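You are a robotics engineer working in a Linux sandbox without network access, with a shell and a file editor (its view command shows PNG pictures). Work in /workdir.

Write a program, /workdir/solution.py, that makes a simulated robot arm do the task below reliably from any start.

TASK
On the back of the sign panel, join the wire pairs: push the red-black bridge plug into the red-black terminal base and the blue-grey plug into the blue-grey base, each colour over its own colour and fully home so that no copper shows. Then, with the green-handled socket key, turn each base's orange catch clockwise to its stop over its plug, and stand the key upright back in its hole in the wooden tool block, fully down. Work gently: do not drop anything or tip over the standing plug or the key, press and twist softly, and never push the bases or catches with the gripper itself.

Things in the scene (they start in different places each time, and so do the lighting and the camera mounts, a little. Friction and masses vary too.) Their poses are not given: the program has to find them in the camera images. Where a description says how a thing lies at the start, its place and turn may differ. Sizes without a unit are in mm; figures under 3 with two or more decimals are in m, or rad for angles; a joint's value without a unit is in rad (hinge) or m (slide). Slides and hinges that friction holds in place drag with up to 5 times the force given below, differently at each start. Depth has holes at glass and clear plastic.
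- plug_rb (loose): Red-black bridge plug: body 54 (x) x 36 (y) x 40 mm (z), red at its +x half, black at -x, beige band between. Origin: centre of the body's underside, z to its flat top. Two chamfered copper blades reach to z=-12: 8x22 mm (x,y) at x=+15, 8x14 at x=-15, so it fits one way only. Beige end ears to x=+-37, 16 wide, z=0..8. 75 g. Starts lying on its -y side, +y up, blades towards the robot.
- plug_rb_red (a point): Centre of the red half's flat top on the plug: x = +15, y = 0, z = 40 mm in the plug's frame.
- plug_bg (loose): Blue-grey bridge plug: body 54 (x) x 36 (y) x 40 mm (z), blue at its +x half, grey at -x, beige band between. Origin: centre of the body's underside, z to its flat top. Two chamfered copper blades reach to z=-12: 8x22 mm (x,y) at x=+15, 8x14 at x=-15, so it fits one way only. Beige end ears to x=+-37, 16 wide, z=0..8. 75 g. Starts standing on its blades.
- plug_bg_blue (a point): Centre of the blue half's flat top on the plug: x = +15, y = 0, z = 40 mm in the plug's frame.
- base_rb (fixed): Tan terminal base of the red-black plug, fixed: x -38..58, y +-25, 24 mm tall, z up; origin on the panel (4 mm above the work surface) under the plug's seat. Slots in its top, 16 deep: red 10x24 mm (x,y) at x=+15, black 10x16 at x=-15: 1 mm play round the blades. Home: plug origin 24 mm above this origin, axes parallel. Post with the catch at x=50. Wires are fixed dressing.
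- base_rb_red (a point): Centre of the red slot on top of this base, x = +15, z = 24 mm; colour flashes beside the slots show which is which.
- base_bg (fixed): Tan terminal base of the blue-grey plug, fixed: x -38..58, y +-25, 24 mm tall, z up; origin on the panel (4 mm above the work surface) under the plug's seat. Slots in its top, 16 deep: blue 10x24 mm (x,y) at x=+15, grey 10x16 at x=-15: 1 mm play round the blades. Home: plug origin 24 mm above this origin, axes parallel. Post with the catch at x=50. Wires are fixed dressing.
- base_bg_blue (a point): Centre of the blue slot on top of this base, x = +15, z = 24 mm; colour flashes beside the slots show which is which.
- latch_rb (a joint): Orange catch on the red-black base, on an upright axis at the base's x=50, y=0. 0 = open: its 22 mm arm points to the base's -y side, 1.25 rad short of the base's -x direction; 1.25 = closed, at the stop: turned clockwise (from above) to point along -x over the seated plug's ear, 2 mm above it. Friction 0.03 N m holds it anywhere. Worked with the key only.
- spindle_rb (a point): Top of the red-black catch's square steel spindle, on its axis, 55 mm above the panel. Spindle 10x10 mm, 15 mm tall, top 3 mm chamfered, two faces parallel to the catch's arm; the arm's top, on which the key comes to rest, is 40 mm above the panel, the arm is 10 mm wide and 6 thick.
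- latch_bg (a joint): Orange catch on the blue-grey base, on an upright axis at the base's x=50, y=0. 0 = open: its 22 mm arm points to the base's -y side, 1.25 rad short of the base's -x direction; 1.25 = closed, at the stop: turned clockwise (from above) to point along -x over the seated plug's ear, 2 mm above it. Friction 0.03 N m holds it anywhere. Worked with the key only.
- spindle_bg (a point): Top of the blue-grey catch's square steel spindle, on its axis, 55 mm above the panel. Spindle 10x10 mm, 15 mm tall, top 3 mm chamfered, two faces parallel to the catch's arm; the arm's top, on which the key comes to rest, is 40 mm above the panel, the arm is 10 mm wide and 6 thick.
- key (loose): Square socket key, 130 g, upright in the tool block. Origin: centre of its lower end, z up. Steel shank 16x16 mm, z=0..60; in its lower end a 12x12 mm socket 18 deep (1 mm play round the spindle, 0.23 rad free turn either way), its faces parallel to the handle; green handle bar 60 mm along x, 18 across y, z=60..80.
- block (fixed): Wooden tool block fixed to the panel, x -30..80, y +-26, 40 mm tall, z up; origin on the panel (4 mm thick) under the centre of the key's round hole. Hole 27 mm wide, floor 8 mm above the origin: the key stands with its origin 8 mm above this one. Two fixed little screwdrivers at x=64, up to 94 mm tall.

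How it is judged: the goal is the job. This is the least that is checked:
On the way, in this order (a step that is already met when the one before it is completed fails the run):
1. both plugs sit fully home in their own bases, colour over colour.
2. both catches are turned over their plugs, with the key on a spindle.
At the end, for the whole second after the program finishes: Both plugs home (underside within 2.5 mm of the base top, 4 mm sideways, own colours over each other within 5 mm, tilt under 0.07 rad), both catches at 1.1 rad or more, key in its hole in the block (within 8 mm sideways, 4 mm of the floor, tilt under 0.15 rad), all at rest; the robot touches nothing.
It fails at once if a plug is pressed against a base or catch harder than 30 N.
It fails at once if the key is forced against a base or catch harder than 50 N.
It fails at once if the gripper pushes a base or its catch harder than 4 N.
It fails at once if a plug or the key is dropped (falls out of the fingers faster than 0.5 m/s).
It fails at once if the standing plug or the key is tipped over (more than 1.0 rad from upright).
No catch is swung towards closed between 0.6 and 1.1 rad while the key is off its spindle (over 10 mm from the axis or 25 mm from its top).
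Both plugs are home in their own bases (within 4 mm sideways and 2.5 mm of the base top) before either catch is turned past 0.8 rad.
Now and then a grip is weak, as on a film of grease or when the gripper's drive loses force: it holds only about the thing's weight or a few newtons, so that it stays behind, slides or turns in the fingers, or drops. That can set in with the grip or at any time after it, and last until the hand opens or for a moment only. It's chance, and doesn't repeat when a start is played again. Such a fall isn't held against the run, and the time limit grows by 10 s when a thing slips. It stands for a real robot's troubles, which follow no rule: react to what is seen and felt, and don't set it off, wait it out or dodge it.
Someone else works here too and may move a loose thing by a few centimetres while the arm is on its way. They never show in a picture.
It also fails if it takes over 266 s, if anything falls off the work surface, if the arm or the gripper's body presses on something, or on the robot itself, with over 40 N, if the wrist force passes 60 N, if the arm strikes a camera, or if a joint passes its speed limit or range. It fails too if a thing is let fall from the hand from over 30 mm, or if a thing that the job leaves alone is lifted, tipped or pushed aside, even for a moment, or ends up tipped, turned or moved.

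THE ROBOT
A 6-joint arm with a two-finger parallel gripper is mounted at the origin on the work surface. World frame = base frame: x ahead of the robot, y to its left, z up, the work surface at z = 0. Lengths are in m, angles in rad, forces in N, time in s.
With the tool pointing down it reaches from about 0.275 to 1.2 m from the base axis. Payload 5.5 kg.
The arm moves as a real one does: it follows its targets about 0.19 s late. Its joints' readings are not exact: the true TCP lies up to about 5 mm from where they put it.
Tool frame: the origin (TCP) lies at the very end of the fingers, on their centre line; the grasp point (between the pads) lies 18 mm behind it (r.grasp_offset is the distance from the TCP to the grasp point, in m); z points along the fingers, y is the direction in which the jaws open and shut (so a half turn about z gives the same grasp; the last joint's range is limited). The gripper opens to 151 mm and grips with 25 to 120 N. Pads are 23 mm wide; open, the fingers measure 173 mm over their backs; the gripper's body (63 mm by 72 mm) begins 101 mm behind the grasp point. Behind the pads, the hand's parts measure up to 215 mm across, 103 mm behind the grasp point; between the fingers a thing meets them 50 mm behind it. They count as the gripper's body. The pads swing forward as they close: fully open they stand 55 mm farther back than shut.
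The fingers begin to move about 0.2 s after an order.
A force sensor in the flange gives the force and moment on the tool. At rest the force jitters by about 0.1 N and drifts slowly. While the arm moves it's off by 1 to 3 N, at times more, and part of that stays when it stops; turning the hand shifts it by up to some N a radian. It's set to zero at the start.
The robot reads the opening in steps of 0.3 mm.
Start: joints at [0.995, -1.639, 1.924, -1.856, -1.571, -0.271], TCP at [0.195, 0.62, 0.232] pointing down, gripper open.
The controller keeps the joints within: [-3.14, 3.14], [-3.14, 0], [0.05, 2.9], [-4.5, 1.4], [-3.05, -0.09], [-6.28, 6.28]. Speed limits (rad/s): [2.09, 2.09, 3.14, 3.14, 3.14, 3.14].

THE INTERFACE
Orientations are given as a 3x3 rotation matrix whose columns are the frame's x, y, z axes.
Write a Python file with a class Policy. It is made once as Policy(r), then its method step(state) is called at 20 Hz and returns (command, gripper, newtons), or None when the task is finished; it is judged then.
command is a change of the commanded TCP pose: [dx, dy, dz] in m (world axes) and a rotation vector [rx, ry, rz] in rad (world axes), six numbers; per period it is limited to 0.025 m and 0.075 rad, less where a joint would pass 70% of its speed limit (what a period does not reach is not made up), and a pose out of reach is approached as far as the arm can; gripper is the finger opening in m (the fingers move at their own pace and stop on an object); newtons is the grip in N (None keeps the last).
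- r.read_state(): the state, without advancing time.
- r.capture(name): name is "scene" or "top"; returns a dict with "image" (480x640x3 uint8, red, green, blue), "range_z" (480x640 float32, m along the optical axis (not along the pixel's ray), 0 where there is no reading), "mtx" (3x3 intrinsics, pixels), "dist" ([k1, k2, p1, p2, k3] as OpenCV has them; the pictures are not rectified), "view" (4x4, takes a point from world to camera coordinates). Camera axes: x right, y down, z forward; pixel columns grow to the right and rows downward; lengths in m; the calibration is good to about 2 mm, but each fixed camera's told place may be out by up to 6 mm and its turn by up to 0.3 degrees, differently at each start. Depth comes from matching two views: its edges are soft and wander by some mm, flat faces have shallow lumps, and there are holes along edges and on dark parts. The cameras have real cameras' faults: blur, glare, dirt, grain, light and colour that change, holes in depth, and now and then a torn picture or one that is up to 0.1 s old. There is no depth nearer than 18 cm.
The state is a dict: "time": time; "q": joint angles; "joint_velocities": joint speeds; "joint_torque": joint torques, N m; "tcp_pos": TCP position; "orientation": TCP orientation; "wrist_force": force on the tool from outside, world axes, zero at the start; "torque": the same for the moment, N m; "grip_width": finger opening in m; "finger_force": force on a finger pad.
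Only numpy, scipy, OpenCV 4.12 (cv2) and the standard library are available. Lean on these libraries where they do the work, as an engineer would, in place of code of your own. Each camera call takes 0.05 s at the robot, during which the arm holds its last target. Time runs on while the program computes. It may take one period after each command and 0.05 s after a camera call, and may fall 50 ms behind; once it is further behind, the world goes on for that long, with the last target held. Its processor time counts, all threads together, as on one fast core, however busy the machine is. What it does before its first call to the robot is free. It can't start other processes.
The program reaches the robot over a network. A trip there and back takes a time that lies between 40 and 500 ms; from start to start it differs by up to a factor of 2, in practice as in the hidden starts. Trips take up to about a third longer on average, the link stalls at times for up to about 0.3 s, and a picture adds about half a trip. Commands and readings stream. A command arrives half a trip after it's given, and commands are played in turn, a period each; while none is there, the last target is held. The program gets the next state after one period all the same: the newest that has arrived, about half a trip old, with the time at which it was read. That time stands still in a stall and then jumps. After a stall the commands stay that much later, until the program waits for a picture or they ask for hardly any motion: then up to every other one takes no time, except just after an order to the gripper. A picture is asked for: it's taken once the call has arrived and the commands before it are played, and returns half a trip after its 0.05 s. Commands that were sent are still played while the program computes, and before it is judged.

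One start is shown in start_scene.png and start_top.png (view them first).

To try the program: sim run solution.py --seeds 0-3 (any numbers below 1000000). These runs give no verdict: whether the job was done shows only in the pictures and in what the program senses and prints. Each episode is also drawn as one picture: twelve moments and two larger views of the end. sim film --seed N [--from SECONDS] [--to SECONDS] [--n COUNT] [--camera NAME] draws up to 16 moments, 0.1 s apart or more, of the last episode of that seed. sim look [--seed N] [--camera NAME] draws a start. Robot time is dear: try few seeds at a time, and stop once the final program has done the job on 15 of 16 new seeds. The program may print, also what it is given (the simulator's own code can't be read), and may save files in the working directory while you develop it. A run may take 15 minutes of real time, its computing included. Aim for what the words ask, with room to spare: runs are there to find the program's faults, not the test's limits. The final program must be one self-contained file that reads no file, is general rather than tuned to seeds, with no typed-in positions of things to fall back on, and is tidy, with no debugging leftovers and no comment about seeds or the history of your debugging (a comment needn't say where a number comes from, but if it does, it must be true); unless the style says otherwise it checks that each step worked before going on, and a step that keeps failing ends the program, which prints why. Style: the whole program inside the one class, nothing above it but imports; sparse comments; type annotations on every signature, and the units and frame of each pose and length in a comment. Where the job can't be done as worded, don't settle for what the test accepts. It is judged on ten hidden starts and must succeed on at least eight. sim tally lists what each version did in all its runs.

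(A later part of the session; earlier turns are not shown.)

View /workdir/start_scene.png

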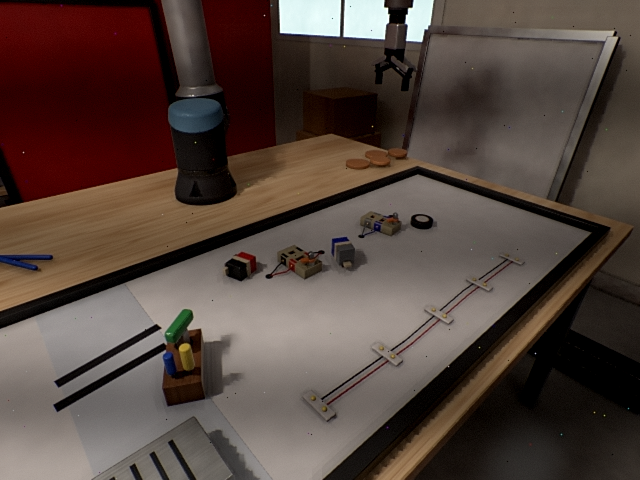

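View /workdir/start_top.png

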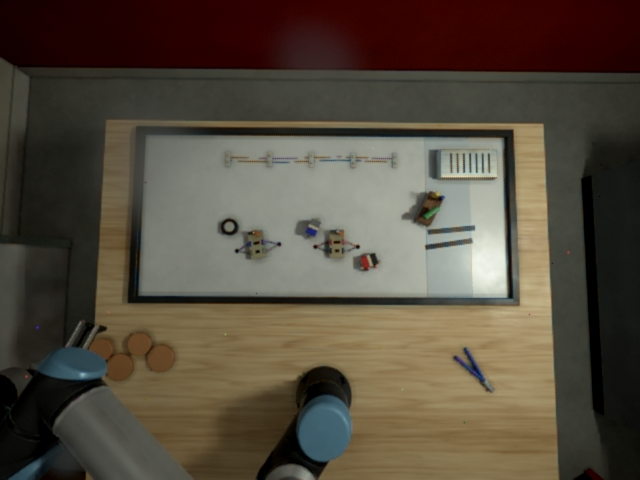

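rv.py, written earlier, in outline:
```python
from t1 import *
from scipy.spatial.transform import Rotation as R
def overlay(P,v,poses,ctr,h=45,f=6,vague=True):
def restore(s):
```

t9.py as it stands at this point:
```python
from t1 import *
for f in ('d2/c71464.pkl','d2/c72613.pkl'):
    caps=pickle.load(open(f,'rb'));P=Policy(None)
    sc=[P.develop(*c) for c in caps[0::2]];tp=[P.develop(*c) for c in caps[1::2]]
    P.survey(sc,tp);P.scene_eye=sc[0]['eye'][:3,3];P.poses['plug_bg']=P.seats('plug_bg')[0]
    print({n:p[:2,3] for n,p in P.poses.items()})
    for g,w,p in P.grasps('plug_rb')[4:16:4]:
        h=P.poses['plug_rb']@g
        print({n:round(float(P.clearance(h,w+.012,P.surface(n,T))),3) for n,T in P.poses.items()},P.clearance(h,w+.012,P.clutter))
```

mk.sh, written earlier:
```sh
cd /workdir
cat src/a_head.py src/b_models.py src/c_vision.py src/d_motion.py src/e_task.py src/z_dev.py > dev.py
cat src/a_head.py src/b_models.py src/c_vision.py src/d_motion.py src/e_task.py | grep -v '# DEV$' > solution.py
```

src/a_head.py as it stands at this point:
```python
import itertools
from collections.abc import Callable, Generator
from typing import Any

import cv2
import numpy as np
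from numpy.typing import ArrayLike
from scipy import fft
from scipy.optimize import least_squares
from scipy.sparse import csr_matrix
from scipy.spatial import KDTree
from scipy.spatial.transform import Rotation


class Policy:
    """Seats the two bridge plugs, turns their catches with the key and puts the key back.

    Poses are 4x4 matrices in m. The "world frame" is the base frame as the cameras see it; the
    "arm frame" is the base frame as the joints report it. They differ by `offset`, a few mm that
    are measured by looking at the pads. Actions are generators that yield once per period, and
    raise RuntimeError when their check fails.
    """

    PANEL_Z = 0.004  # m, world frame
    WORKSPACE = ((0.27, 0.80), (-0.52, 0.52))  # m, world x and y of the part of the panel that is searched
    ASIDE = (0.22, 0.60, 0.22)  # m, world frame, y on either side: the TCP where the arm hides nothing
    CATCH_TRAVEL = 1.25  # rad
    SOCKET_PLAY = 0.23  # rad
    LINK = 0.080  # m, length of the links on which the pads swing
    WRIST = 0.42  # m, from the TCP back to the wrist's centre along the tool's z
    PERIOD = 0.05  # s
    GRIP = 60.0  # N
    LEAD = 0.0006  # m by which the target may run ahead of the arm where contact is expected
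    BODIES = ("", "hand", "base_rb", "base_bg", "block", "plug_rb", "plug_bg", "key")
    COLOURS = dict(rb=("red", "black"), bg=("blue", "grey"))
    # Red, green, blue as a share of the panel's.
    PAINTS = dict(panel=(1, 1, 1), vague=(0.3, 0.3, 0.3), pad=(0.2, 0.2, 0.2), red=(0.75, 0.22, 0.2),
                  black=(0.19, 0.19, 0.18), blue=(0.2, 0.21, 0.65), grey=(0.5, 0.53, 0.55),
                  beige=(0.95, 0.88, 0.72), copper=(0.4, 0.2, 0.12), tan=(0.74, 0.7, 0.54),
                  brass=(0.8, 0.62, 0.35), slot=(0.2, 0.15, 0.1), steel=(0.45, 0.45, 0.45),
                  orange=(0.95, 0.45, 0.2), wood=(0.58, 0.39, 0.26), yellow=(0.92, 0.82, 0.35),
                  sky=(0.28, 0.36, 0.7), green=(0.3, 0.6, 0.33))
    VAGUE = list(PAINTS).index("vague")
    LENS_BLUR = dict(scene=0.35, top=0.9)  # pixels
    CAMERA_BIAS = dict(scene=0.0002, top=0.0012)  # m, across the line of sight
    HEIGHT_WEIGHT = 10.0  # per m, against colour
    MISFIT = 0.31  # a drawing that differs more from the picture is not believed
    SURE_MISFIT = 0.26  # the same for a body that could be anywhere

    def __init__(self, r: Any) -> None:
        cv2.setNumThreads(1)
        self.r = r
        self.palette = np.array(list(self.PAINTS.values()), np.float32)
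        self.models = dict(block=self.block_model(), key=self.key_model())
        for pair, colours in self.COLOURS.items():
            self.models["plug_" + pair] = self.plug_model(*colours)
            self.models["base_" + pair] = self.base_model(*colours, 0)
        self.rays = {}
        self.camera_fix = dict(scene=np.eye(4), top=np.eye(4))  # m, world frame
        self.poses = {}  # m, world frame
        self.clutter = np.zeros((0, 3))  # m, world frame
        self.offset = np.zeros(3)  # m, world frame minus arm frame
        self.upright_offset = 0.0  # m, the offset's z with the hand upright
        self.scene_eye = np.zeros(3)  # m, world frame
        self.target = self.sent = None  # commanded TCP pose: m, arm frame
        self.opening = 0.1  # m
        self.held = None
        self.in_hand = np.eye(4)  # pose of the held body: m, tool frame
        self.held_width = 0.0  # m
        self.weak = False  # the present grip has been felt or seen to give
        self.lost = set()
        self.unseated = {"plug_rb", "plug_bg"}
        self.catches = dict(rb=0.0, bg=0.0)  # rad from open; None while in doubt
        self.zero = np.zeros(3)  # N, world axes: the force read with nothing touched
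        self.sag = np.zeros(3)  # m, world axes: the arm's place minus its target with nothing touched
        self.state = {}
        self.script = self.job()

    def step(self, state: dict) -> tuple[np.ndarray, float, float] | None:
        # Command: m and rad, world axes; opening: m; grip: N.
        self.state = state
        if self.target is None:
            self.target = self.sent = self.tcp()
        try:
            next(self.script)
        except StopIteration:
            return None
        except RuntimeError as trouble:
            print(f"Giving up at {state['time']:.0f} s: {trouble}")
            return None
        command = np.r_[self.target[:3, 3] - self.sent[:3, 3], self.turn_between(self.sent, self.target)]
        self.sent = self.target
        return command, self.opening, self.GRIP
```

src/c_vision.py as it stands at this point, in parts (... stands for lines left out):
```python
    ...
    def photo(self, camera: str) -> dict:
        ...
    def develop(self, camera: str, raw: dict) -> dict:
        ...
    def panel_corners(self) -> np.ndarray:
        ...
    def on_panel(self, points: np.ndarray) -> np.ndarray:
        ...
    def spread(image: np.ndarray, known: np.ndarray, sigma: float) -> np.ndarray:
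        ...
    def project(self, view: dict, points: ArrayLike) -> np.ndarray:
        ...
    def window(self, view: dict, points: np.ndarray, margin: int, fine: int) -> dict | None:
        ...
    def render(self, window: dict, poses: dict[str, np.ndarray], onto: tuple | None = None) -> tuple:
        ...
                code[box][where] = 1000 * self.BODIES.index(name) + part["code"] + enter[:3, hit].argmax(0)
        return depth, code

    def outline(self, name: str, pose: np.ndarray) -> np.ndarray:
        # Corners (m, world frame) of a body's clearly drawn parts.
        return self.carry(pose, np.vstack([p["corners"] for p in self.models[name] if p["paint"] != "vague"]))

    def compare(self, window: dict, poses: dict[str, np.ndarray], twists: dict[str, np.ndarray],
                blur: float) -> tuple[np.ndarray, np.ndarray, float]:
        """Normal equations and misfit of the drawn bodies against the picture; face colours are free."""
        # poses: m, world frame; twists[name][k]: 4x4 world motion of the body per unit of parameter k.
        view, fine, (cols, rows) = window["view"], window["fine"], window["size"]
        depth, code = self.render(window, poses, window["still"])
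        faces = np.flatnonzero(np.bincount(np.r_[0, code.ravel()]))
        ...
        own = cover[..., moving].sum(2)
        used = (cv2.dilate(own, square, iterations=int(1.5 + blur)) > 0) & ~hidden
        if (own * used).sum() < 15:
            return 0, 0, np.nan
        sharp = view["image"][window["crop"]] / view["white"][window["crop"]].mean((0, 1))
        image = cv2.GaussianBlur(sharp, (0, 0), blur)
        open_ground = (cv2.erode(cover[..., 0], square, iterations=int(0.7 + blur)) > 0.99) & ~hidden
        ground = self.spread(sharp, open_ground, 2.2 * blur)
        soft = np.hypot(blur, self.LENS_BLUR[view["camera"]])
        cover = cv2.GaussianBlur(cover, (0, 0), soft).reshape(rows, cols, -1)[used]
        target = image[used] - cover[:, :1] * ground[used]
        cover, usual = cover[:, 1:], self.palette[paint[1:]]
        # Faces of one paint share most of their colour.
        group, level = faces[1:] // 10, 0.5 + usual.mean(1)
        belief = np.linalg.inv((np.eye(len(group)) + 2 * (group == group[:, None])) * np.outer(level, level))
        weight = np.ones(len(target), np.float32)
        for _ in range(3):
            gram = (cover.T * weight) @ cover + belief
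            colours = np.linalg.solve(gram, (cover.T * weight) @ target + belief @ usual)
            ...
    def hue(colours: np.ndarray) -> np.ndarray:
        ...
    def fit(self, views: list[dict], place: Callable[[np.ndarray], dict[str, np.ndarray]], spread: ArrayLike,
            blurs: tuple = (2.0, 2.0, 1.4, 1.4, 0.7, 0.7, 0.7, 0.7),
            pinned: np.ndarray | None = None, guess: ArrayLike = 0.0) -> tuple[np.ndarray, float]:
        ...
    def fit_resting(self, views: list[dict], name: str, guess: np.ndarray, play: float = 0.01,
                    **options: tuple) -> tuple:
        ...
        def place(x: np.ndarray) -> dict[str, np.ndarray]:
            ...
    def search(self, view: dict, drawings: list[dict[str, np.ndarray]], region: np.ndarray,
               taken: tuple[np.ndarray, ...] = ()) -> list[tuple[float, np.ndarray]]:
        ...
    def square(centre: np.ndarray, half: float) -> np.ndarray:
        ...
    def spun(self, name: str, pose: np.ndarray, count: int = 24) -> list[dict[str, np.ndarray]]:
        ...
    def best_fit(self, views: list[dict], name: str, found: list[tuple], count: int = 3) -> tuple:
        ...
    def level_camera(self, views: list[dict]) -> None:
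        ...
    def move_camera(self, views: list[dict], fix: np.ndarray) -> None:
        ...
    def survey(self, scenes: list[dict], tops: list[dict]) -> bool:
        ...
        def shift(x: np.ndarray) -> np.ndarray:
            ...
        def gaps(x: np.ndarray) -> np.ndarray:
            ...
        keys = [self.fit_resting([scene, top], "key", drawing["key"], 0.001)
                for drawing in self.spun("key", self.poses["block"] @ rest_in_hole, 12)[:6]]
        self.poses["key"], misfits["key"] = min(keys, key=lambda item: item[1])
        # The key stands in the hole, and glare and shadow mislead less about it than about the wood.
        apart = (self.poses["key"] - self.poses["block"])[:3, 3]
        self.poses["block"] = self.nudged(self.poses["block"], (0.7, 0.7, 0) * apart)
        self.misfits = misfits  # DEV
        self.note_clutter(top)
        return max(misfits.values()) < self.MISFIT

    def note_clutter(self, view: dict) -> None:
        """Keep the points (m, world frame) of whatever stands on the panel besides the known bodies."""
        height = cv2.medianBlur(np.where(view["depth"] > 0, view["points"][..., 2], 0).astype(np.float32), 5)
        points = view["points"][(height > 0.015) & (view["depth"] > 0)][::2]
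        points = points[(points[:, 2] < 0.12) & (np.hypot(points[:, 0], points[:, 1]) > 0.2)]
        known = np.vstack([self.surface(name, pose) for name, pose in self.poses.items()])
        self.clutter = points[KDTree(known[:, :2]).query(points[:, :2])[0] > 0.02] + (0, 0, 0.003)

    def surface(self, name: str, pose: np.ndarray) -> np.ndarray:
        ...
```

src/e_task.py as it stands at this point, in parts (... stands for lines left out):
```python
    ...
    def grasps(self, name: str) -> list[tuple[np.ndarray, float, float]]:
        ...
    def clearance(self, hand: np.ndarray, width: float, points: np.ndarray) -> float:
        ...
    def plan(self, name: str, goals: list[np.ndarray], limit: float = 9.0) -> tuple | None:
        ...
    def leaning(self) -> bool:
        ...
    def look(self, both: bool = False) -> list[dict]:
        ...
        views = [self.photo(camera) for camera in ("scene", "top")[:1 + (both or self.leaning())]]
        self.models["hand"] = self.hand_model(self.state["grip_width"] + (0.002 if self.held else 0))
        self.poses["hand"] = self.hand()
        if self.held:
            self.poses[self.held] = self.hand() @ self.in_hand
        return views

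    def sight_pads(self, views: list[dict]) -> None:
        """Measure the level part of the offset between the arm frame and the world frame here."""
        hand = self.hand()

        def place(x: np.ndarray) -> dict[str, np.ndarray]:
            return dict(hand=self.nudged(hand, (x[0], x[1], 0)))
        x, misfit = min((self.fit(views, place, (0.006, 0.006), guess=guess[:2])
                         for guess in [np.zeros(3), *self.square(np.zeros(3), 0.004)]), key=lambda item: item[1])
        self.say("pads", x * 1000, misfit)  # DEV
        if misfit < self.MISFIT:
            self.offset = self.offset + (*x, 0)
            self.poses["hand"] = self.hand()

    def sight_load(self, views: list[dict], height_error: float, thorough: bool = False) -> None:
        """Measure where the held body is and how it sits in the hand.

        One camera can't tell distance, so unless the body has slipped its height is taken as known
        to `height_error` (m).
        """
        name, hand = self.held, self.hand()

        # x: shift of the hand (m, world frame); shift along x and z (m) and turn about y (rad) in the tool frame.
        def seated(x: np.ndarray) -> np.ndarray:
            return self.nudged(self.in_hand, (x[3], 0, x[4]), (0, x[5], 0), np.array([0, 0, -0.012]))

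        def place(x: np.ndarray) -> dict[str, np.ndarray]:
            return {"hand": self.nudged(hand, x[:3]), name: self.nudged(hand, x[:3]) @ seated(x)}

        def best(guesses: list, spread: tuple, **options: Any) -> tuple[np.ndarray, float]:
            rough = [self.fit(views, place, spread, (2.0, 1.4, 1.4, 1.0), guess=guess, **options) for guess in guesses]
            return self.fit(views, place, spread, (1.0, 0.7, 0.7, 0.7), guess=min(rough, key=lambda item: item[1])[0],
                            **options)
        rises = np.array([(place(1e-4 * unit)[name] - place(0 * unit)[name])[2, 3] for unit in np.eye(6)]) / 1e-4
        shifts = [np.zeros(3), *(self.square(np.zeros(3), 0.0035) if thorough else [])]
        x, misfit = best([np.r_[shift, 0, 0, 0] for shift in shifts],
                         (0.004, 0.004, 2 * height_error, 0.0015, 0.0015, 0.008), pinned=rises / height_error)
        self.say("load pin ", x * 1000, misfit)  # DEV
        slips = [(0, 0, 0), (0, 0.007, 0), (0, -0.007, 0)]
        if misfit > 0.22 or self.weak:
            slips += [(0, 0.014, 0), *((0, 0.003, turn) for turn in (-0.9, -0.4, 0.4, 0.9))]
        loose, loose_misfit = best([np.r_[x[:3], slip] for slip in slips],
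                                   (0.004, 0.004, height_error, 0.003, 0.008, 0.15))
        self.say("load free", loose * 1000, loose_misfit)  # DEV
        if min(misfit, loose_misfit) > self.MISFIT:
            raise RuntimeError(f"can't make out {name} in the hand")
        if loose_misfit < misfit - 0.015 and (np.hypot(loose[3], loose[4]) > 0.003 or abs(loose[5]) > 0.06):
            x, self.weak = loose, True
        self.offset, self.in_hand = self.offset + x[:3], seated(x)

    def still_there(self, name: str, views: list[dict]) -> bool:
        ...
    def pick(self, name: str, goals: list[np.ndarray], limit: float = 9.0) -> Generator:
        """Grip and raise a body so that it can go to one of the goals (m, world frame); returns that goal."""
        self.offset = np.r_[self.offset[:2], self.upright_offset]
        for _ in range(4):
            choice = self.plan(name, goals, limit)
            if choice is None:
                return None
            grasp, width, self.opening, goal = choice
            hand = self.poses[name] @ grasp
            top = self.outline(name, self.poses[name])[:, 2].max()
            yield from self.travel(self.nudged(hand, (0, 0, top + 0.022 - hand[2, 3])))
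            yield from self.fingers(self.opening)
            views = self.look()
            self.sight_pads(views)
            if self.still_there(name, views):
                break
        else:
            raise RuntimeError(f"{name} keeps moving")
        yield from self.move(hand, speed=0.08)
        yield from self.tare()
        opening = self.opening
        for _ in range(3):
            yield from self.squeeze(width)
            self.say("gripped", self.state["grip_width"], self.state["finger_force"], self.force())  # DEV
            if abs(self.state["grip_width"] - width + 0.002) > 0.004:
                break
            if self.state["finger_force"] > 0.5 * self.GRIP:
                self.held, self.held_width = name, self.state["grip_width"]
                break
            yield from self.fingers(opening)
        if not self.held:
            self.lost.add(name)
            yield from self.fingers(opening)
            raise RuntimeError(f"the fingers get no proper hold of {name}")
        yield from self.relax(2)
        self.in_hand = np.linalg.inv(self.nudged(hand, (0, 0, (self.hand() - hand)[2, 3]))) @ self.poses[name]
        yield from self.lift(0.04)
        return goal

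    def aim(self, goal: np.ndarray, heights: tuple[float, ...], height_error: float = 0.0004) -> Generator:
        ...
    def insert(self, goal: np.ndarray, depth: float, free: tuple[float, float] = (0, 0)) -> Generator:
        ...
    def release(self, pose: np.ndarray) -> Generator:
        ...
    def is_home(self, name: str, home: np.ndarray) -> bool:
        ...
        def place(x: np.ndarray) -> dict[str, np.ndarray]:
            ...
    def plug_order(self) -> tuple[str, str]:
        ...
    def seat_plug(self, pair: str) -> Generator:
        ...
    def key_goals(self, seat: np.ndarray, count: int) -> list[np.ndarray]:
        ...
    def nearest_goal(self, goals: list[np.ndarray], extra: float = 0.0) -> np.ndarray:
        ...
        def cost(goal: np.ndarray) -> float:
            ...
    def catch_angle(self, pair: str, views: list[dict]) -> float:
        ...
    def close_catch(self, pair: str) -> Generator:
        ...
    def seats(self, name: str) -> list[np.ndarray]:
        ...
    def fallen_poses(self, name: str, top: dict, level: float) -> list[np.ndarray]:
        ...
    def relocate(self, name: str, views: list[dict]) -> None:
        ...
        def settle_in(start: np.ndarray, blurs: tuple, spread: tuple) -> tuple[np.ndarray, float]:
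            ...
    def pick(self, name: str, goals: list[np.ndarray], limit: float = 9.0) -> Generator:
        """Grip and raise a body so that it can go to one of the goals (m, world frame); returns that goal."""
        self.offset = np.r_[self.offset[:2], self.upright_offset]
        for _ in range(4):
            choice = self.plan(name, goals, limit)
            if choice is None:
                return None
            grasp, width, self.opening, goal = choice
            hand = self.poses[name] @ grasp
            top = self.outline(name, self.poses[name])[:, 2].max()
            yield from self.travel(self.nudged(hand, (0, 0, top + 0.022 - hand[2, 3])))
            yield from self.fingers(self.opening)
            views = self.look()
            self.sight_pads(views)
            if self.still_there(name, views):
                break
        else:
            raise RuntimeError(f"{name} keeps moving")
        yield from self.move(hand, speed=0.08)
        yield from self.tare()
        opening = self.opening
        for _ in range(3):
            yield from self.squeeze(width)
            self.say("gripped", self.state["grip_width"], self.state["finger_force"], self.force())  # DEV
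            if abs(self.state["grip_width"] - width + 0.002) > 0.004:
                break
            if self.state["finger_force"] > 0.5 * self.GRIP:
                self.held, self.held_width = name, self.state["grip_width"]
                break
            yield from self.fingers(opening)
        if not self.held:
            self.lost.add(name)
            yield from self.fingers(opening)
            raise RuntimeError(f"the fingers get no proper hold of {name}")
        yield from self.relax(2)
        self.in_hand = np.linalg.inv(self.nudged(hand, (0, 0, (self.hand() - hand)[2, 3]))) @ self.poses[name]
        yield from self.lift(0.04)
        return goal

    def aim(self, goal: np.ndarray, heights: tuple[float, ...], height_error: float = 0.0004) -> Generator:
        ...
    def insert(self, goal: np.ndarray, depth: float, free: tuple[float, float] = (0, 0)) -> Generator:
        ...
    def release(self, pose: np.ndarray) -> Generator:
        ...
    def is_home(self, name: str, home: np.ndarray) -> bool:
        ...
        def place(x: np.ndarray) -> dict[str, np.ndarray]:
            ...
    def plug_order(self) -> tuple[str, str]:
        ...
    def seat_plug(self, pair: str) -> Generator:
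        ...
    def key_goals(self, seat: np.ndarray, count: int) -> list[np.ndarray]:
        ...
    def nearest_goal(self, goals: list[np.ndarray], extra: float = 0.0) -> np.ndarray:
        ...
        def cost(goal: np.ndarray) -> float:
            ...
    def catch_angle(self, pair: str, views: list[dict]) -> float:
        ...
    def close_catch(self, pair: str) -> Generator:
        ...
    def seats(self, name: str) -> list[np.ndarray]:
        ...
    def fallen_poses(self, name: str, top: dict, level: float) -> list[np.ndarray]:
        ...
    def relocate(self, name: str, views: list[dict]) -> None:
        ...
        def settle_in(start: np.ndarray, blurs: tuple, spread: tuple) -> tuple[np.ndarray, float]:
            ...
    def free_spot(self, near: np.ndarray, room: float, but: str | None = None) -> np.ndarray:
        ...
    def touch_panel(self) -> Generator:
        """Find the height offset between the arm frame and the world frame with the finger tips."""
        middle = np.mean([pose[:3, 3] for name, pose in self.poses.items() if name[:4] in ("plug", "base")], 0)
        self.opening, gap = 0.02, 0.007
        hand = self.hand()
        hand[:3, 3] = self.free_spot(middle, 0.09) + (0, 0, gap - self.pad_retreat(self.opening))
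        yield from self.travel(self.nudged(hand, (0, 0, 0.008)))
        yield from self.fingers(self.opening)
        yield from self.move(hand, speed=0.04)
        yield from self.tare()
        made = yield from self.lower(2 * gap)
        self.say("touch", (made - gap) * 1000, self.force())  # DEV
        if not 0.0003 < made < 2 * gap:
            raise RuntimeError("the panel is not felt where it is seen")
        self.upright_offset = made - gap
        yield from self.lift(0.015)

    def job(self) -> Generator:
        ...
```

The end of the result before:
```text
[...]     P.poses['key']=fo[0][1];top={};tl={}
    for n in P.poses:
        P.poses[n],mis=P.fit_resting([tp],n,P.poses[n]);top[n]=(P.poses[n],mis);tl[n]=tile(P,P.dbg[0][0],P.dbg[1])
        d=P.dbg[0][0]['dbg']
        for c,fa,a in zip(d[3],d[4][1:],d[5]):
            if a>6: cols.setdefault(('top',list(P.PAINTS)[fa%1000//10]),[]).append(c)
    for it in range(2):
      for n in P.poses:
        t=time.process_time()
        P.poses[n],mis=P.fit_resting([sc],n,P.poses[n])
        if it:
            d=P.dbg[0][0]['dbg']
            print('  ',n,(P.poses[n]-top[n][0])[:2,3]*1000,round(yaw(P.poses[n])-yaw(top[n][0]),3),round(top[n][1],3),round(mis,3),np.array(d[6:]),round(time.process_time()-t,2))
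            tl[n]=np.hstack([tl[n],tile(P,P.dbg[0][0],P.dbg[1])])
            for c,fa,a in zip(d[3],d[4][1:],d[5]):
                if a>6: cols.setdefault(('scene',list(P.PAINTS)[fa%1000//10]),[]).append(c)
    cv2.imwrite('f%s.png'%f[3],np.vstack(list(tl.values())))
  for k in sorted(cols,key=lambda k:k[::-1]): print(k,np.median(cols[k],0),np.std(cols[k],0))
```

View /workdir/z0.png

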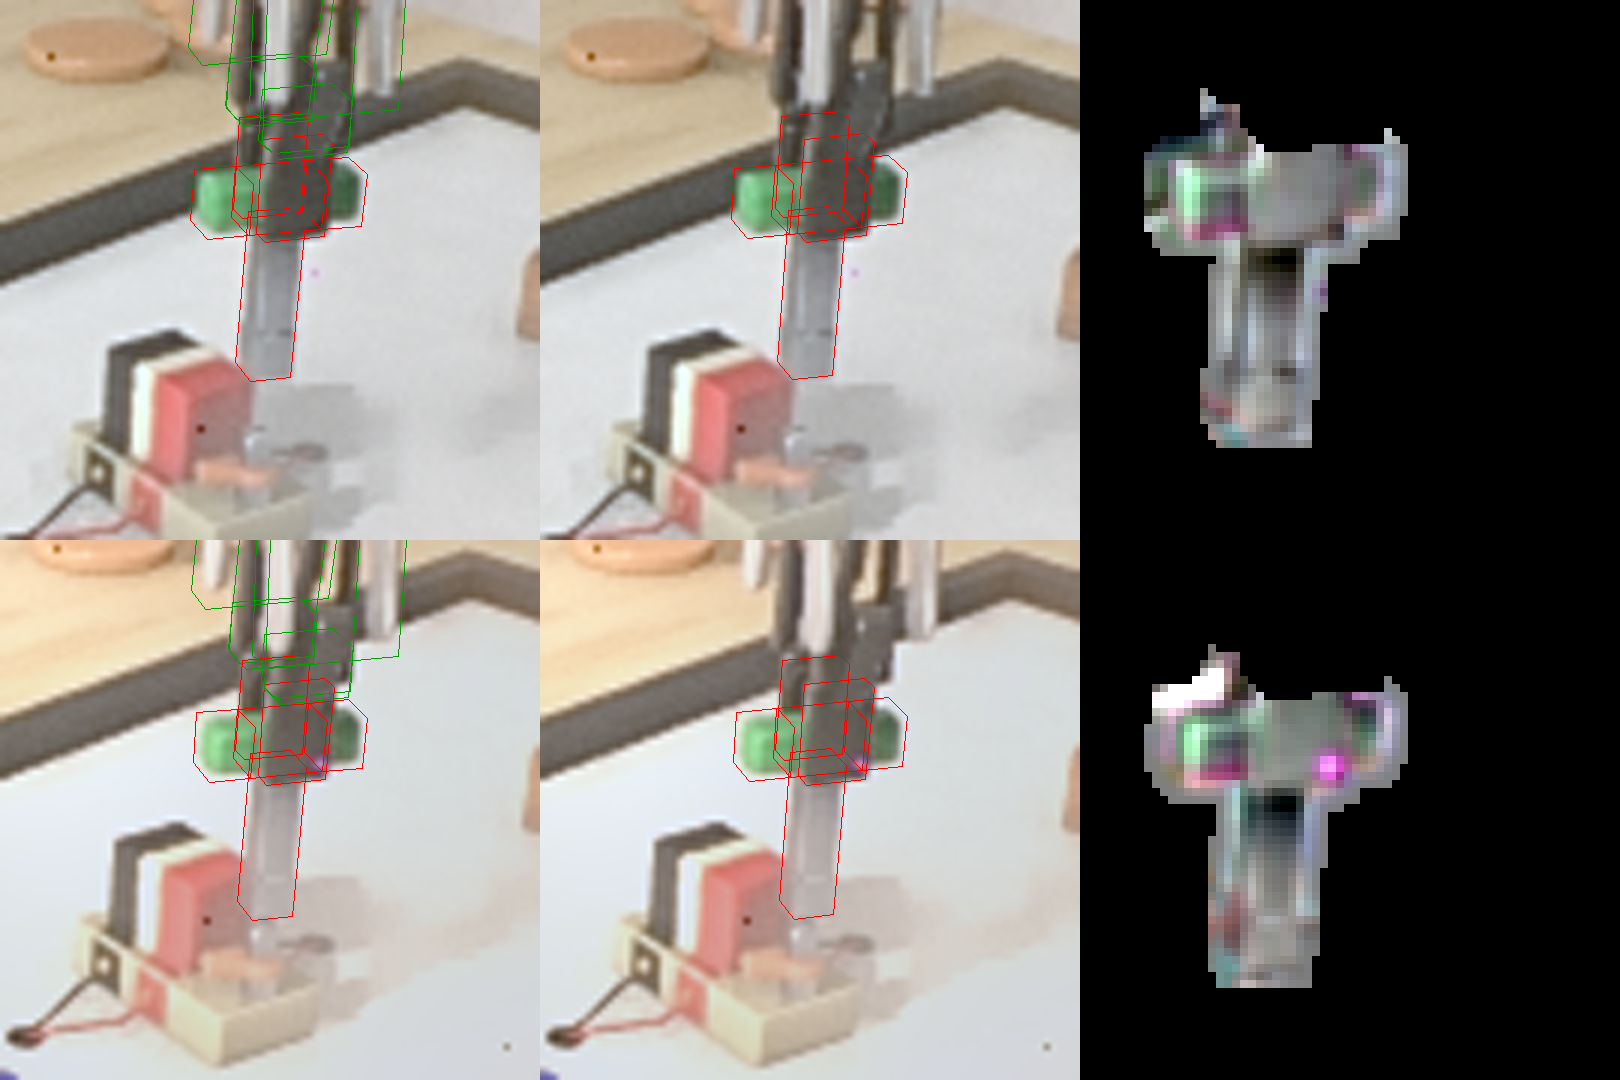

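```bash
cd /workdir && cat > rp.py <<'E'
from rv import *
tl=[]
for f,t0 in zip(sys.argv[1::2],sys.argv[2::2]):
    log,shots=pickle.load(open(f,'rb'))
    for s in shots[4:]:
        if s['camera']=='scene' and abs(s['state']['time']-float(t0))<.3:
            P,v=restore(s);c=P.hand()[:3,3]+[0,0,.02];hand=P.hand()
            tl.append(overlay(P,v,{'hand':hand},c,60,4)); 
            place=lambda x: dict(hand=P.nudged(hand,(x[0],x[1],0)))
            for g in [np.zeros(3),*P.square(np.zeros(3),.004)]:
                x,m=P.fit([v],place,(.006,.006),guess=g[:2]);print(x*1000,m,np.array(P.dbg[0][0]['dbg'][6:]))
            P.sight_pads([v])
            tl.append(overlay(P,v,{'hand':P.hand()},c,60,4,vague=False));tl.append(cv2.resize(tile(P,P.dbg[0][0],P.dbg[1],480)[:,960:],(480,480)))
cv2.imwrite('z0.png',grid(tl))
E
python3 rp.py e/r_72588.pkl 17.1 e/r_70268.pkl 16.7 e/r_70268.pkl 77.7; grep pads o1.txt
```

View /workdir/z0.png

```text
[ 7.089 -8.469] 0.2938018273257437 [0.387 0.143 0.352]
[  9.863 -10.473] 0.3096530516166119 [0.361 0.141 0.539]
[  9.835 -10.437] 0.3124211959000437 [0.361 0.142 0.549]
[ 7.912 -8.955] 0.3013438067388505 [0.395 0.144 0.38 ]
[ 6.398 -7.99 ] 0.2908027078598034 [0.393 0.145 0.311]
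17.1 pads [ 6.398 -7.99 ] 0.291
[ 11.995 -14.506] 0.2776040957183558 [0.283 0.094 0.721]
[ 11.862 -14.245] 0.2788258963334883 [0.282 0.094 0.733]
[ 12.033 -14.55 ] 0.277634111813281 [0.283 0.094 0.721]
[ 2.813 -2.911] 0.20487044752163935 [0.286 0.102 0.194]
[ 11.901 -14.395] 0.27548085218113 [0.284 0.094 0.705]
77.7 pads [ 2.813 -2.911] 0.205
    16.7 pads [-6.663 -0.783] 0.11
    40.8 pads [ 1.064 -0.394] 0.113
    77.7 pads [ 2.813 -2.911] 0.205
    17.1 pads [-8.951  2.358] 0.153
    41.7 pads [0.697 1.882] 0.148
    68.9 pads [-3.266  3.942] 0.092
    18.1 pads [-4.605 -1.481] 0.099
    48.0 pads [1.186 0.967] 0.15
    80.7 pads [-4.401  1.918] 0.16
    17.5 pads [ 5.463 -7.371] 0.287
    95.8 pads [-0.891 -0.167] 0.161
    121.7 pads [0.615 1.484] 0.216
    124.4 pads [0.612 1.18 ] 0.176
    155.2 pads [-1.652  1.795] 0.181
```

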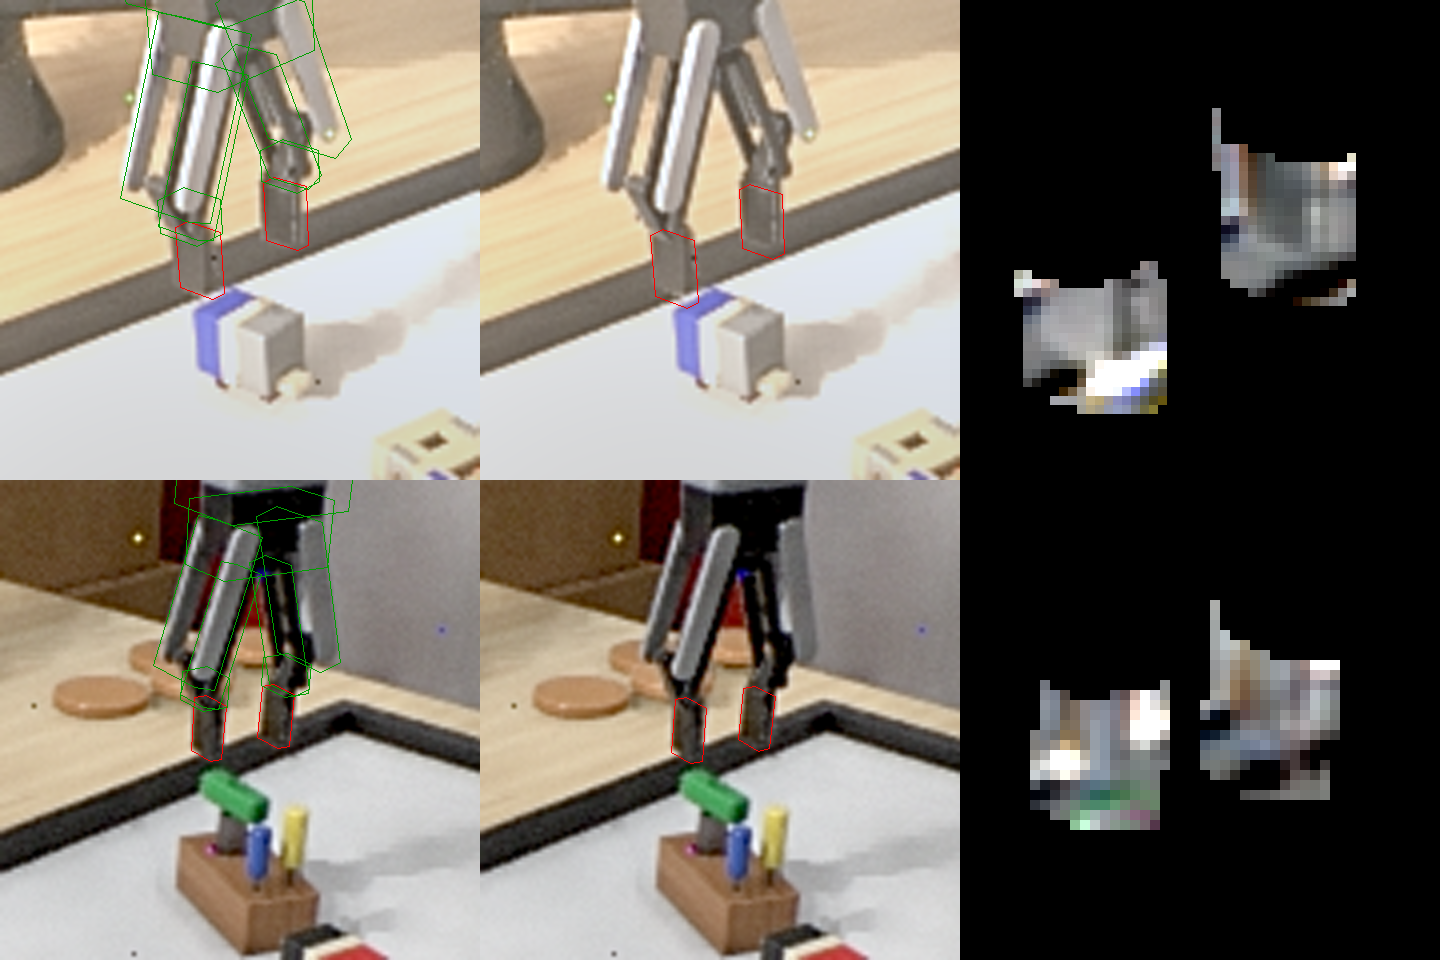

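```bash
cd /workdir && cp -r src src_v12 && cp dev.py dev_old.py && cat > ed.py <<'E'
def sub(p,*pairs):
    s=open(p).read()
    for a,b in pairs:
        assert s.count(a)==1,(p,a,s.count(a))
        s=s.replace(a,b)
    open(p,'w').write(s)
E
python3 - <<'E'
from ed import sub
sub('src/a_head.py',("        self.rays = {}\n","        self.rays = {}\n        self.backdrops = {}\n"))
sub('src/c_vision.py',
("""        ground = self.spread(sharp, open_ground, 2.2 * blur)
        soft = np.hypot(blur, self.LENS_BLUR[view["camera"]])
        cover = cv2.GaussianBlur(cover, (0, 0), soft).reshape(rows, cols, -1)[used]
        target = image[used] - cover[:, :1] * ground[used]
        cover, usual = cover[:, 1:], self.palette[paint[1:]]
""","""        ground = self.background(window, sharp, open_ground, 2.2 * blur)
        soft = np.hypot(blur, self.LENS_BLUR[view["camera"]])
        target = (image - cv2.GaussianBlur(cover[..., :1] * ground, (0, 0), soft))[used]
        cover = cv2.GaussianBlur(cover, (0, 0), soft).reshape(rows, cols, -1)[used][:, 1:]
        usual = self.palette[paint[1:]]
"""),
("    def compare(",'''    def background(self, window: dict, image: np.ndarray, known: np.ndarray, sigma: float) -> np.ndarray:
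        """What lies behind the bodies: the known pixels carried on, with the backdrop's pattern in today's light."""
        camera = window["view"]["camera"]
        if camera not in self.backdrops or not known.any():
            return self.spread(image, known, sigma)
        pattern = self.backdrops[camera][window["crop"]]
        marks = pattern[known] - pattern[known].mean(0)
        pattern = pattern * float(((marks * image[known]).sum() + 1) / ((marks ** 2).sum() + 1))
        return pattern + self.spread(image - pattern, known, sigma)

    def compare('''),
("        self.note_clutter(top)\n","        self.note_clutter(top)\n        self.note_backdrop(scenes)\n"),
("    def note_clutter(",'''    def note_backdrop(self, views: list[dict]) -> None:
        """Keep how a camera's picture differs from plain panel, without the known bodies, faint shadows and grain."""
        pattern = np.mean([view["image"] / view["white"] for view in views], 0) - 1
        bodies = np.zeros(pattern.shape[:2], np.uint8)
        for name, pose in self.poses.items():
            cv2.fillConvexPoly(bodies, cv2.convexHull(self.project(views[0], self.outline(name, pose)).astype(int)), 1)
        bodies = cv2.dilate(bodies, np.ones((7, 7), np.uint8)) > 0
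        pattern *= np.clip(np.abs(pattern).max(2, keepdims=True) / 0.15 - 1, 0, 1)
        pattern[bodies] = self.spread(pattern, ~bodies, 2.0)[bodies]
        self.backdrops[views[0]["camera"]] = pattern

    def note_clutter('''))
sub('src/e_task.py',
('''    def sight_pads(self, views: list[dict]) -> None:
        """Measure the level part of the offset between the arm frame and the world frame here."""''',
'''    def sight_pads(self, views: list[dict], doubt: float) -> None:
        """Measure the level part of the offset between arm frame and world frame here, known so far to `doubt` (m)."""'''),
("(0.006, 0.006), guess=guess[:2])","(doubt, doubt), guess=guess[:2])"),
("*self.square(np.zeros(3), 0.004)]), key","*self.square(np.zeros(3), doubt)]), key"),
("""        if misfit < self.MISFIT:
            self.offset = self.offset + (*x, 0)""","""        if misfit < self.SURE_MISFIT and np.linalg.norm(x) < 3 * doubt:
            self.offset = self.offset + (*x, 0)"""),
("self.sight_pads(views)","self.sight_pads(views, 0.002)"),
("""        self.upright_offset = made - gap
""","""        self.offset[2] = self.upright_offset = made - gap
        yield from self.settle()
        self.sight_pads(self.look(), 0.005)
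"""),
("Find the height offset between the arm frame and the world frame with the finger tips.","Find the offset between the arm frame and the world frame by touching the bare panel and looking."),
("""        if loose_misfit < misfit - 0.015 and (np.hypot(loose[3], loose[4]) > 0.003 or abs(loose[5]) > 0.06):
""","""        slid = np.hypot(loose[3], loose[4]) > 0.003 and loose_misfit < misfit - 0.015
        if slid or abs(loose[5]) > 0.065 and loose_misfit < misfit - 0.002:
"""))
E
sh mk.sh; cat > t9.py <<'E'
from rv import *
import multiprocessing as mp, io, contextlib
def one(f):
  out=io.StringIO()
  with contextlib.redirect_stdout(out):
    log,shots=pickle.load(open(f,'rb'));print(f)
    Q=Policy(None);vs=[Q.develop(s['camera'],s['raw']) for s in shots[:4]];Q.survey(vs[::2],vs[1::2])
    cv2.imwrite('bd.png',((Q.backdrops['scene']+1)*200).clip(0,255)[...,::-1].astype(np.uint8))
    for s in shots[4:]:
        what=min(log,key=lambda l:abs(l['time']-s['state']['time']+.06))['what']
        if s['camera']!='scene': continue
        for bd in ({},Q.backdrops):
            P,v=restore(s);P.backdrops=bd;P.weak=False;o=P.offset.copy();P.say=lambda *a:0
            if P.held and 'lower' not in what and 'close_catch/settle' not in what and 'relax' not in what:
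                r=[];P.say=lambda *a:r.append(a);P.sight_load([v],.0004);print('  %.1f'%s['state']['time'],P.held,r[0][1],'%.3f'%r[0][2],'| %.0f %.3f'%(r[1][1][5],r[1][2]))
            elif 'pick' in what:
                r=[];P.say=lambda *a:r.append(a);P.sight_pads([v],.005 if s['state']['time']<25 else .002);print('  %.1f'%s['state']['time'],'PADS',r[0][1],'%.3f'%r[0][2])
  return out.getvalue()
for s in mp.Pool(4).map(one,sorted(glob.glob('e/[rs]*.pkl'))): print(s)
E
python3 t9.py
```

View /workdir/bd.png

```text
e/r_70268.pkl
  49.0 plug_rb [ 1.523 -1.647 -0.322  1.46   1.005 17.902] 0.131 | 122 0.116
  49.0 plug_rb [ 1.519 -1.696 -0.32   1.439  0.988 18.558] 0.131 | 123 0.115
  51.7 plug_rb [-0.179  0.343 -0.122  0.013 -0.165 13.449] 0.151 | 108 0.138
  51.7 plug_rb [-0.202  0.348 -0.084 -0.03  -0.142 13.154] 0.150 | 109 0.139
  60.6 plug_rb [ 1.045 -1.919  0.147 -0.395 -0.023 12.121] 0.150 | 84 0.143
  60.6 plug_rb [ 1.028 -1.908  0.121 -0.396 -0.067 12.035] 0.150 | 84 0.143
  77.7 PADS [0.246 0.494] 0.198
  77.7 PADS [0.287 0.611] 0.165
  84.5 key [-5.033  5.038  0.01   2.82  -0.103  0.787] 0.121 | -2 0.124
  84.5 key [-5.104  4.998  0.057  2.871 -0.047  1.242] 0.120 | -1 0.121
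  86.3 key [-0.19  -0.103  0.038  0.729  0.04  -6.939] 0.112 | -11 0.114
  86.3 key [-0.221 -0.051  0.02   0.743  0.014 -7.985] 0.112 | -12 0.113
  110.5 key [ 1.015 -0.906  0.305 -0.534  0.443  8.76 ] 0.116 | 15 0.114
  110.5 key [ 1.017 -0.907  0.302 -0.537  0.438  8.747] 0.116 | 16 0.114
  112.3 key [ 0.007 -0.283  0.009  0.458  0.042  5.648] 0.120 | 9 0.121
  112.3 key [-0.    -0.265  0.022  0.44   0.059  6.118] 0.120 | 9 0.121
  139.4 key [ 1.464 -0.731  0.21  -0.981  0.294 -7.55 ] 0.142 | -22 0.140
  139.4 key [ 0.988 -0.175 -0.038 -1.023 -0.038 -8.282] 0.145 | -30 0.140
  141.0 key [ 1.248 -1.754 -0.057  0.403  0.004 -0.701] 0.139 | -2 0.138
  141.0 key [ 0.839 -1.007 -0.13   0.294 -0.109  2.808] 0.144 | 47 0.160

e/r_70461.pkl
  23.4 plug_bg [ 5.104 -3.814  0.276 -2.477  0.428  5.627] 0.174 | 43 0.150
  23.4 plug_bg [ 5.09  -3.806  0.284 -2.467  0.438  5.623] 0.173 | 43 0.150
  25.7 plug_bg [ 0.815 -0.285  0.234 -0.523  0.323 -0.527] 0.150 | -5 0.147
  25.7 plug_bg [ 0.814 -0.289  0.236 -0.516  0.324 -0.338] 0.149 | -6 0.147
  41.7 PADS [0.171 1.974] 0.108
  41.7 PADS [0.191 1.885] 0.105
  49.6 plug_rb [ 3.519  1.269  1.068 -0.934  0.983  5.957] 0.118 | 25 0.113
  49.6 plug_rb [ 3.525  1.258  1.069 -0.948  0.972  5.789] 0.118 | 24 0.112
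  51.9 plug_rb [ 0.122 -0.076  0.267 -0.329  0.137  3.321] 0.127 | 11 0.126
  51.9 plug_rb [ 0.153 -0.285  0.216 -0.436 -0.057  2.885] 0.126 | 10 0.126
  68.9 PADS [-2.525  2.882] 0.096
  68.9 PADS [-2.715  3.172] 0.087
  76.1 key [-1.185 -6.015 -0.002 -1.462  0.026 -1.057] 0.121 | -2 0.120
  76.1 key [-1.182 -5.972 -0.006 -1.312  0.02  -2.958] 0.120 | -5 0.120
  78.0 key [ 0.172 -0.045 -0.128 -0.032 -0.152 -0.341] 0.121 | -1 0.121
  78.0 key [ 0.211 -0.05  -0.111 -0.043 -0.129 -0.76 ] 0.121 | -0 0.122
  100.3 key [ 2.347  3.268  0.016  0.224 -0.018  1.016] 0.128 | 8 0.128
  100.3 key [ 2.264  3.373 -0.035  0.227 -0.084  1.145] 0.128 | 11 0.128
  101.9 key [ 0.319 -0.424  0.278  0.167  0.355 -0.974] 0.129 | -5 0.128
  101.9 key [ 0.309 -0.405  0.25   0.162  0.321 -0.982] 0.129 | -5 0.127
  125.5 key [-0.168  2.483 -0.288  0.542 -0.426  1.48 ] 0.124 | 3 0.125
  125.5 key [ 0.049  2.367 -0.305  0.65  -0.437  0.741] 0.106 | 2 0.106
  127.0 key [ 0.102 -0.255 -0.281 -0.159 -0.341  5.019] 0.118 | 11 0.119
  127.0 key [ 0.005 -0.473 -0.26  -0.395 -0.316  6.209] 0.099 | 9 0.098

e/r_70785.pkl
  116.6 PADS [-1.241 -1.456] 0.060
  116.6 PADS [-1.239 -1.447] 0.058
  125.4 key [ 0.319  0.33   0.105 -1.047 -0.727 13.257] 0.119 | 24 0.121
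  125.4 key [ 0.362  0.755  0.355 -1.387 -0.671 12.557] 0.115 | 25 0.117
  127.5 key [ 1.595 -2.793  1.364 -1.547  0.955 -5.469] 0.144 | -13 0.133
  127.5 key [ 1.644 -2.762  1.409 -1.613  0.97  -5.414] 0.142 | -13 0.129
  154.8 PADS [-1.487  3.374] 0.112
  154.8 PADS [-1.534  3.372] 0.110
  161.4 key [ -0.221  -1.011  -0.256   2.315  -0.309 -16.229] 0.101 | -28 0.106
  161.4 key [ -0.224  -1.005  -0.253   2.302  -0.305 -15.94 ] 0.102 | -29 0.107
  163.3 key [  0.37   -1.142   0.335   1.204   0.433 -12.129] 0.119 | -33 0.117
  163.3 key [  0.377  -1.129   0.336   1.185   0.434 -12.246] 0.119 | -33 0.117
  173.5 key [ 2.04  -3.31   0.836  0.165  1.131 -1.305] 0.128 | -11 0.121
  173.5 key [ 2.039 -3.343  0.838  0.192  1.135 -1.294] 0.128 | -12 0.122
  177.8 key [-1.641  1.816  0.229  0.727  0.231 -8.151] 0.128 | -23 0.129
  177.8 key [-1.653  1.845  0.227  0.724  0.226 -8.356] 0.129 | -23 0.129
  207.6 key [-1.743  2.17   0.103  0.134  0.169 18.705] 0.124 | 29 0.122
  207.6 key [-1.831  2.293  0.021  0.08   0.064 19.756] 0.124 | 30 0.122
  209.6 key [-0.314  0.473 -0.15  -0.172 -0.138 12.483] 0.129 | 23 0.129
  209.6 key [-0.335  0.492 -0.163 -0.199 -0.156 12.126] 0.129 | 22 0.128
  235.5 key [ 2.575 -1.335  0.163 -0.155  0.325 10.051] 0.127 | 21 0.127
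  235.5 key [ 2.569 -1.097  0.068 -0.394  0.196 11.438] 0.113 | 22 0.113
  237.3 key [-0.185  0.602 -0.054 -0.401 -0.051  2.445] 0.119 | 5 0.120
  237.3 key [-0.212  0.597 -0.018 -0.408 -0.007  2.345] 0.119 | 5 0.120

e/r_72588.pkl
  17.1 PADS [ 4.015 -6.244] 0.281
  17.1 PADS [-1.57  -2.302] 0.218
  25.9 plug_bg [-11.38    8.694  -0.491   3.276  -0.849  -3.148] 0.224 | -106 0.201
  25.9 plug_bg [-11.395   8.717  -0.487   3.298  -0.846  -3.088] 0.223 | -106 0.201
  28.2 plug_bg [ 0.605 -0.378 -0.367  1.599 -0.467 -6.907] 0.224 | -171 0.209
  28.2 plug_bg [ 0.628 -0.362 -0.348  1.621 -0.444 -6.864] 0.225 | -172 0.208

e/r_73318.pkl
  25.5 plug_bg [ 2.669 -3.5    1.328  3.142  1.729 -5.637] 0.197 | -71 0.158
  25.5 plug_bg [ 2.684 -3.551  1.352  3.103  1.76  -5.678] 0.197 | -71 0.158
  28.4 plug_bg [ 0.506 -0.519  0.039 -0.073  0.027 -5.183] 0.174 | -19 0.174
  28.4 plug_bg [ 0.524 -0.537  0.075 -0.097  0.071 -5.163] 0.174 | -19 0.174
  48.0 PADS [0.702 0.942] 0.067
  48.0 PADS [0.727 0.911] 0.064
  56.8 plug_rb [ 1.353 -1.455  0.842  0.481  1.075 -4.705] 0.125 | -16 0.123
  56.8 plug_rb [ 1.282 -1.44   0.982  0.634  1.165 -4.472] 0.126 | -14 0.124
  59.3 plug_rb [ 0.069  0.114  0.018 -0.137  0.169 -2.63 ] 0.125 | -12 0.126
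  59.3 plug_rb [ 0.078 -0.024  0.036 -0.007  0.069 -2.494] 0.124 | -12 0.124
  80.7 PADS [-3.735  1.775] 0.159
  80.7 PADS [-3.727  1.744] 0.158
  87.7 key [ 2.544 -3.005  0.324  1.734  0.467 -2.275] 0.149 | -13 0.143
  87.7 key [ 2.543 -3.007  0.323  1.728  0.466 -2.307] 0.149 | -13 0.143
  89.6 key [-0.11  -0.131  0.305 -0.509  0.396  2.572] 0.148 | 8 0.148
  89.6 key [-0.103 -0.133  0.322 -0.503  0.417  2.58 ] 0.148 | 8 0.148
  114.7 key [ 0.468 -0.537 -0.074  0.392 -0.079 -3.96 ] 0.114 | -7 0.114
  114.7 key [ 0.61  -0.834 -0.045  0.336 -0.032 -1.323] 0.111 | -2 0.111
  116.7 key [ 0.218  0.676  0.039 -0.555  0.058  1.551] 0.114 | 2 0.114
  116.7 key [ 0.251  0.606  0.06  -0.504  0.087  1.304] 0.114 | 2 0.114
  144.6 key [ 0.099  2.306  0.402 -0.428  0.5    2.544] 0.151 | 4 0.151
  144.6 key [ 0.147  2.313  0.392 -0.549  0.487  3.372] 0.146 | 6 0.146
  146.4 key [-0.014  0.207 -0.183 -0.008 -0.219 -0.904] 0.168 | -4 0.170
  146.4 key [-0.237  0.289 -0.14   0.132 -0.172 -2.214] 0.162 | -7 0.162

e/s203.pkl
  104.2 plug_bg [ 0.746 -0.879  0.234 -0.181  0.319 -0.193] 0.208 | 14 0.205
  104.2 plug_bg [ 0.768 -0.891  0.243 -0.186  0.33  -0.204] 0.208 | 14 0.205
  121.7 PADS [-0.099  2.438] 0.215
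  121.7 PADS [-0.105  2.711] 0.196
  124.4 PADS [0.065 2.029] 0.173
  124.4 PADS [-0.224  2.166] 0.156
  134.1 plug_rb [-1.177  0.764 -0.13   0.337  0.068  1.253] 0.155 | 7 0.155
  134.1 plug_rb [-1.208  0.612 -0.114  0.214 -0.028  1.88 ] 0.152 | 7 0.153
  136.7 plug_rb [ 0.473 -0.177  0.117 -0.029  0.177 -0.512] 0.161 | -1 0.161
  136.7 plug_rb [ 0.446 -0.42   0.042 -0.131 -0.055 -0.558] 0.160 | -1 0.160
  155.2 PADS [-1.085  0.776] 0.187
  155.2 PADS [-1.176  0.889] 0.163
  162.4 key [ -0.817  -3.164  -0.372  -0.505  -0.425 -13.644] 0.169 | -35 0.171
  162.4 key [ -0.682  -3.213  -0.376  -0.536  -0.427 -13.854] 0.171 | -38 0.173
  164.3 key [-0.166  0.213  0.249 -0.122  0.316 -1.717] 0.139 | -4 0.138
  164.3 key [-0.11   0.263  0.27  -0.202  0.343 -1.512] 0.139 | -3 0.138
  189.4 key [-0.357  1.063 -0.118 -0.242 -0.176  4.061] 0.123 | 8 0.123
  189.4 key [-0.485  1.2   -0.145 -0.346 -0.22   5.899] 0.117 | 10 0.116
  191.3 key [-0.447  0.566 -0.229 -0.008 -0.289  3.859] 0.176 | 11 0.177
  191.3 key [-0.496  0.347 -0.158  0.166 -0.198  5.042] 0.159 | 13 0.160
  222.8 key [ 3.542 -1.628 -0.261 -0.275 -0.219 -1.724] 0.208 | -7 0.208
  222.8 key [ 3.611 -1.643 -0.305 -0.164 -0.269 -1.325] 0.196 | -3 0.196
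  224.6 key [-0.502  0.641 -0.442 -0.196 -0.559 -3.241] 0.200 | -10 0.201
  224.6 key [-0.506  0.517 -0.484 -0.087 -0.608 -2.792] 0.196 | -4 0.197
```

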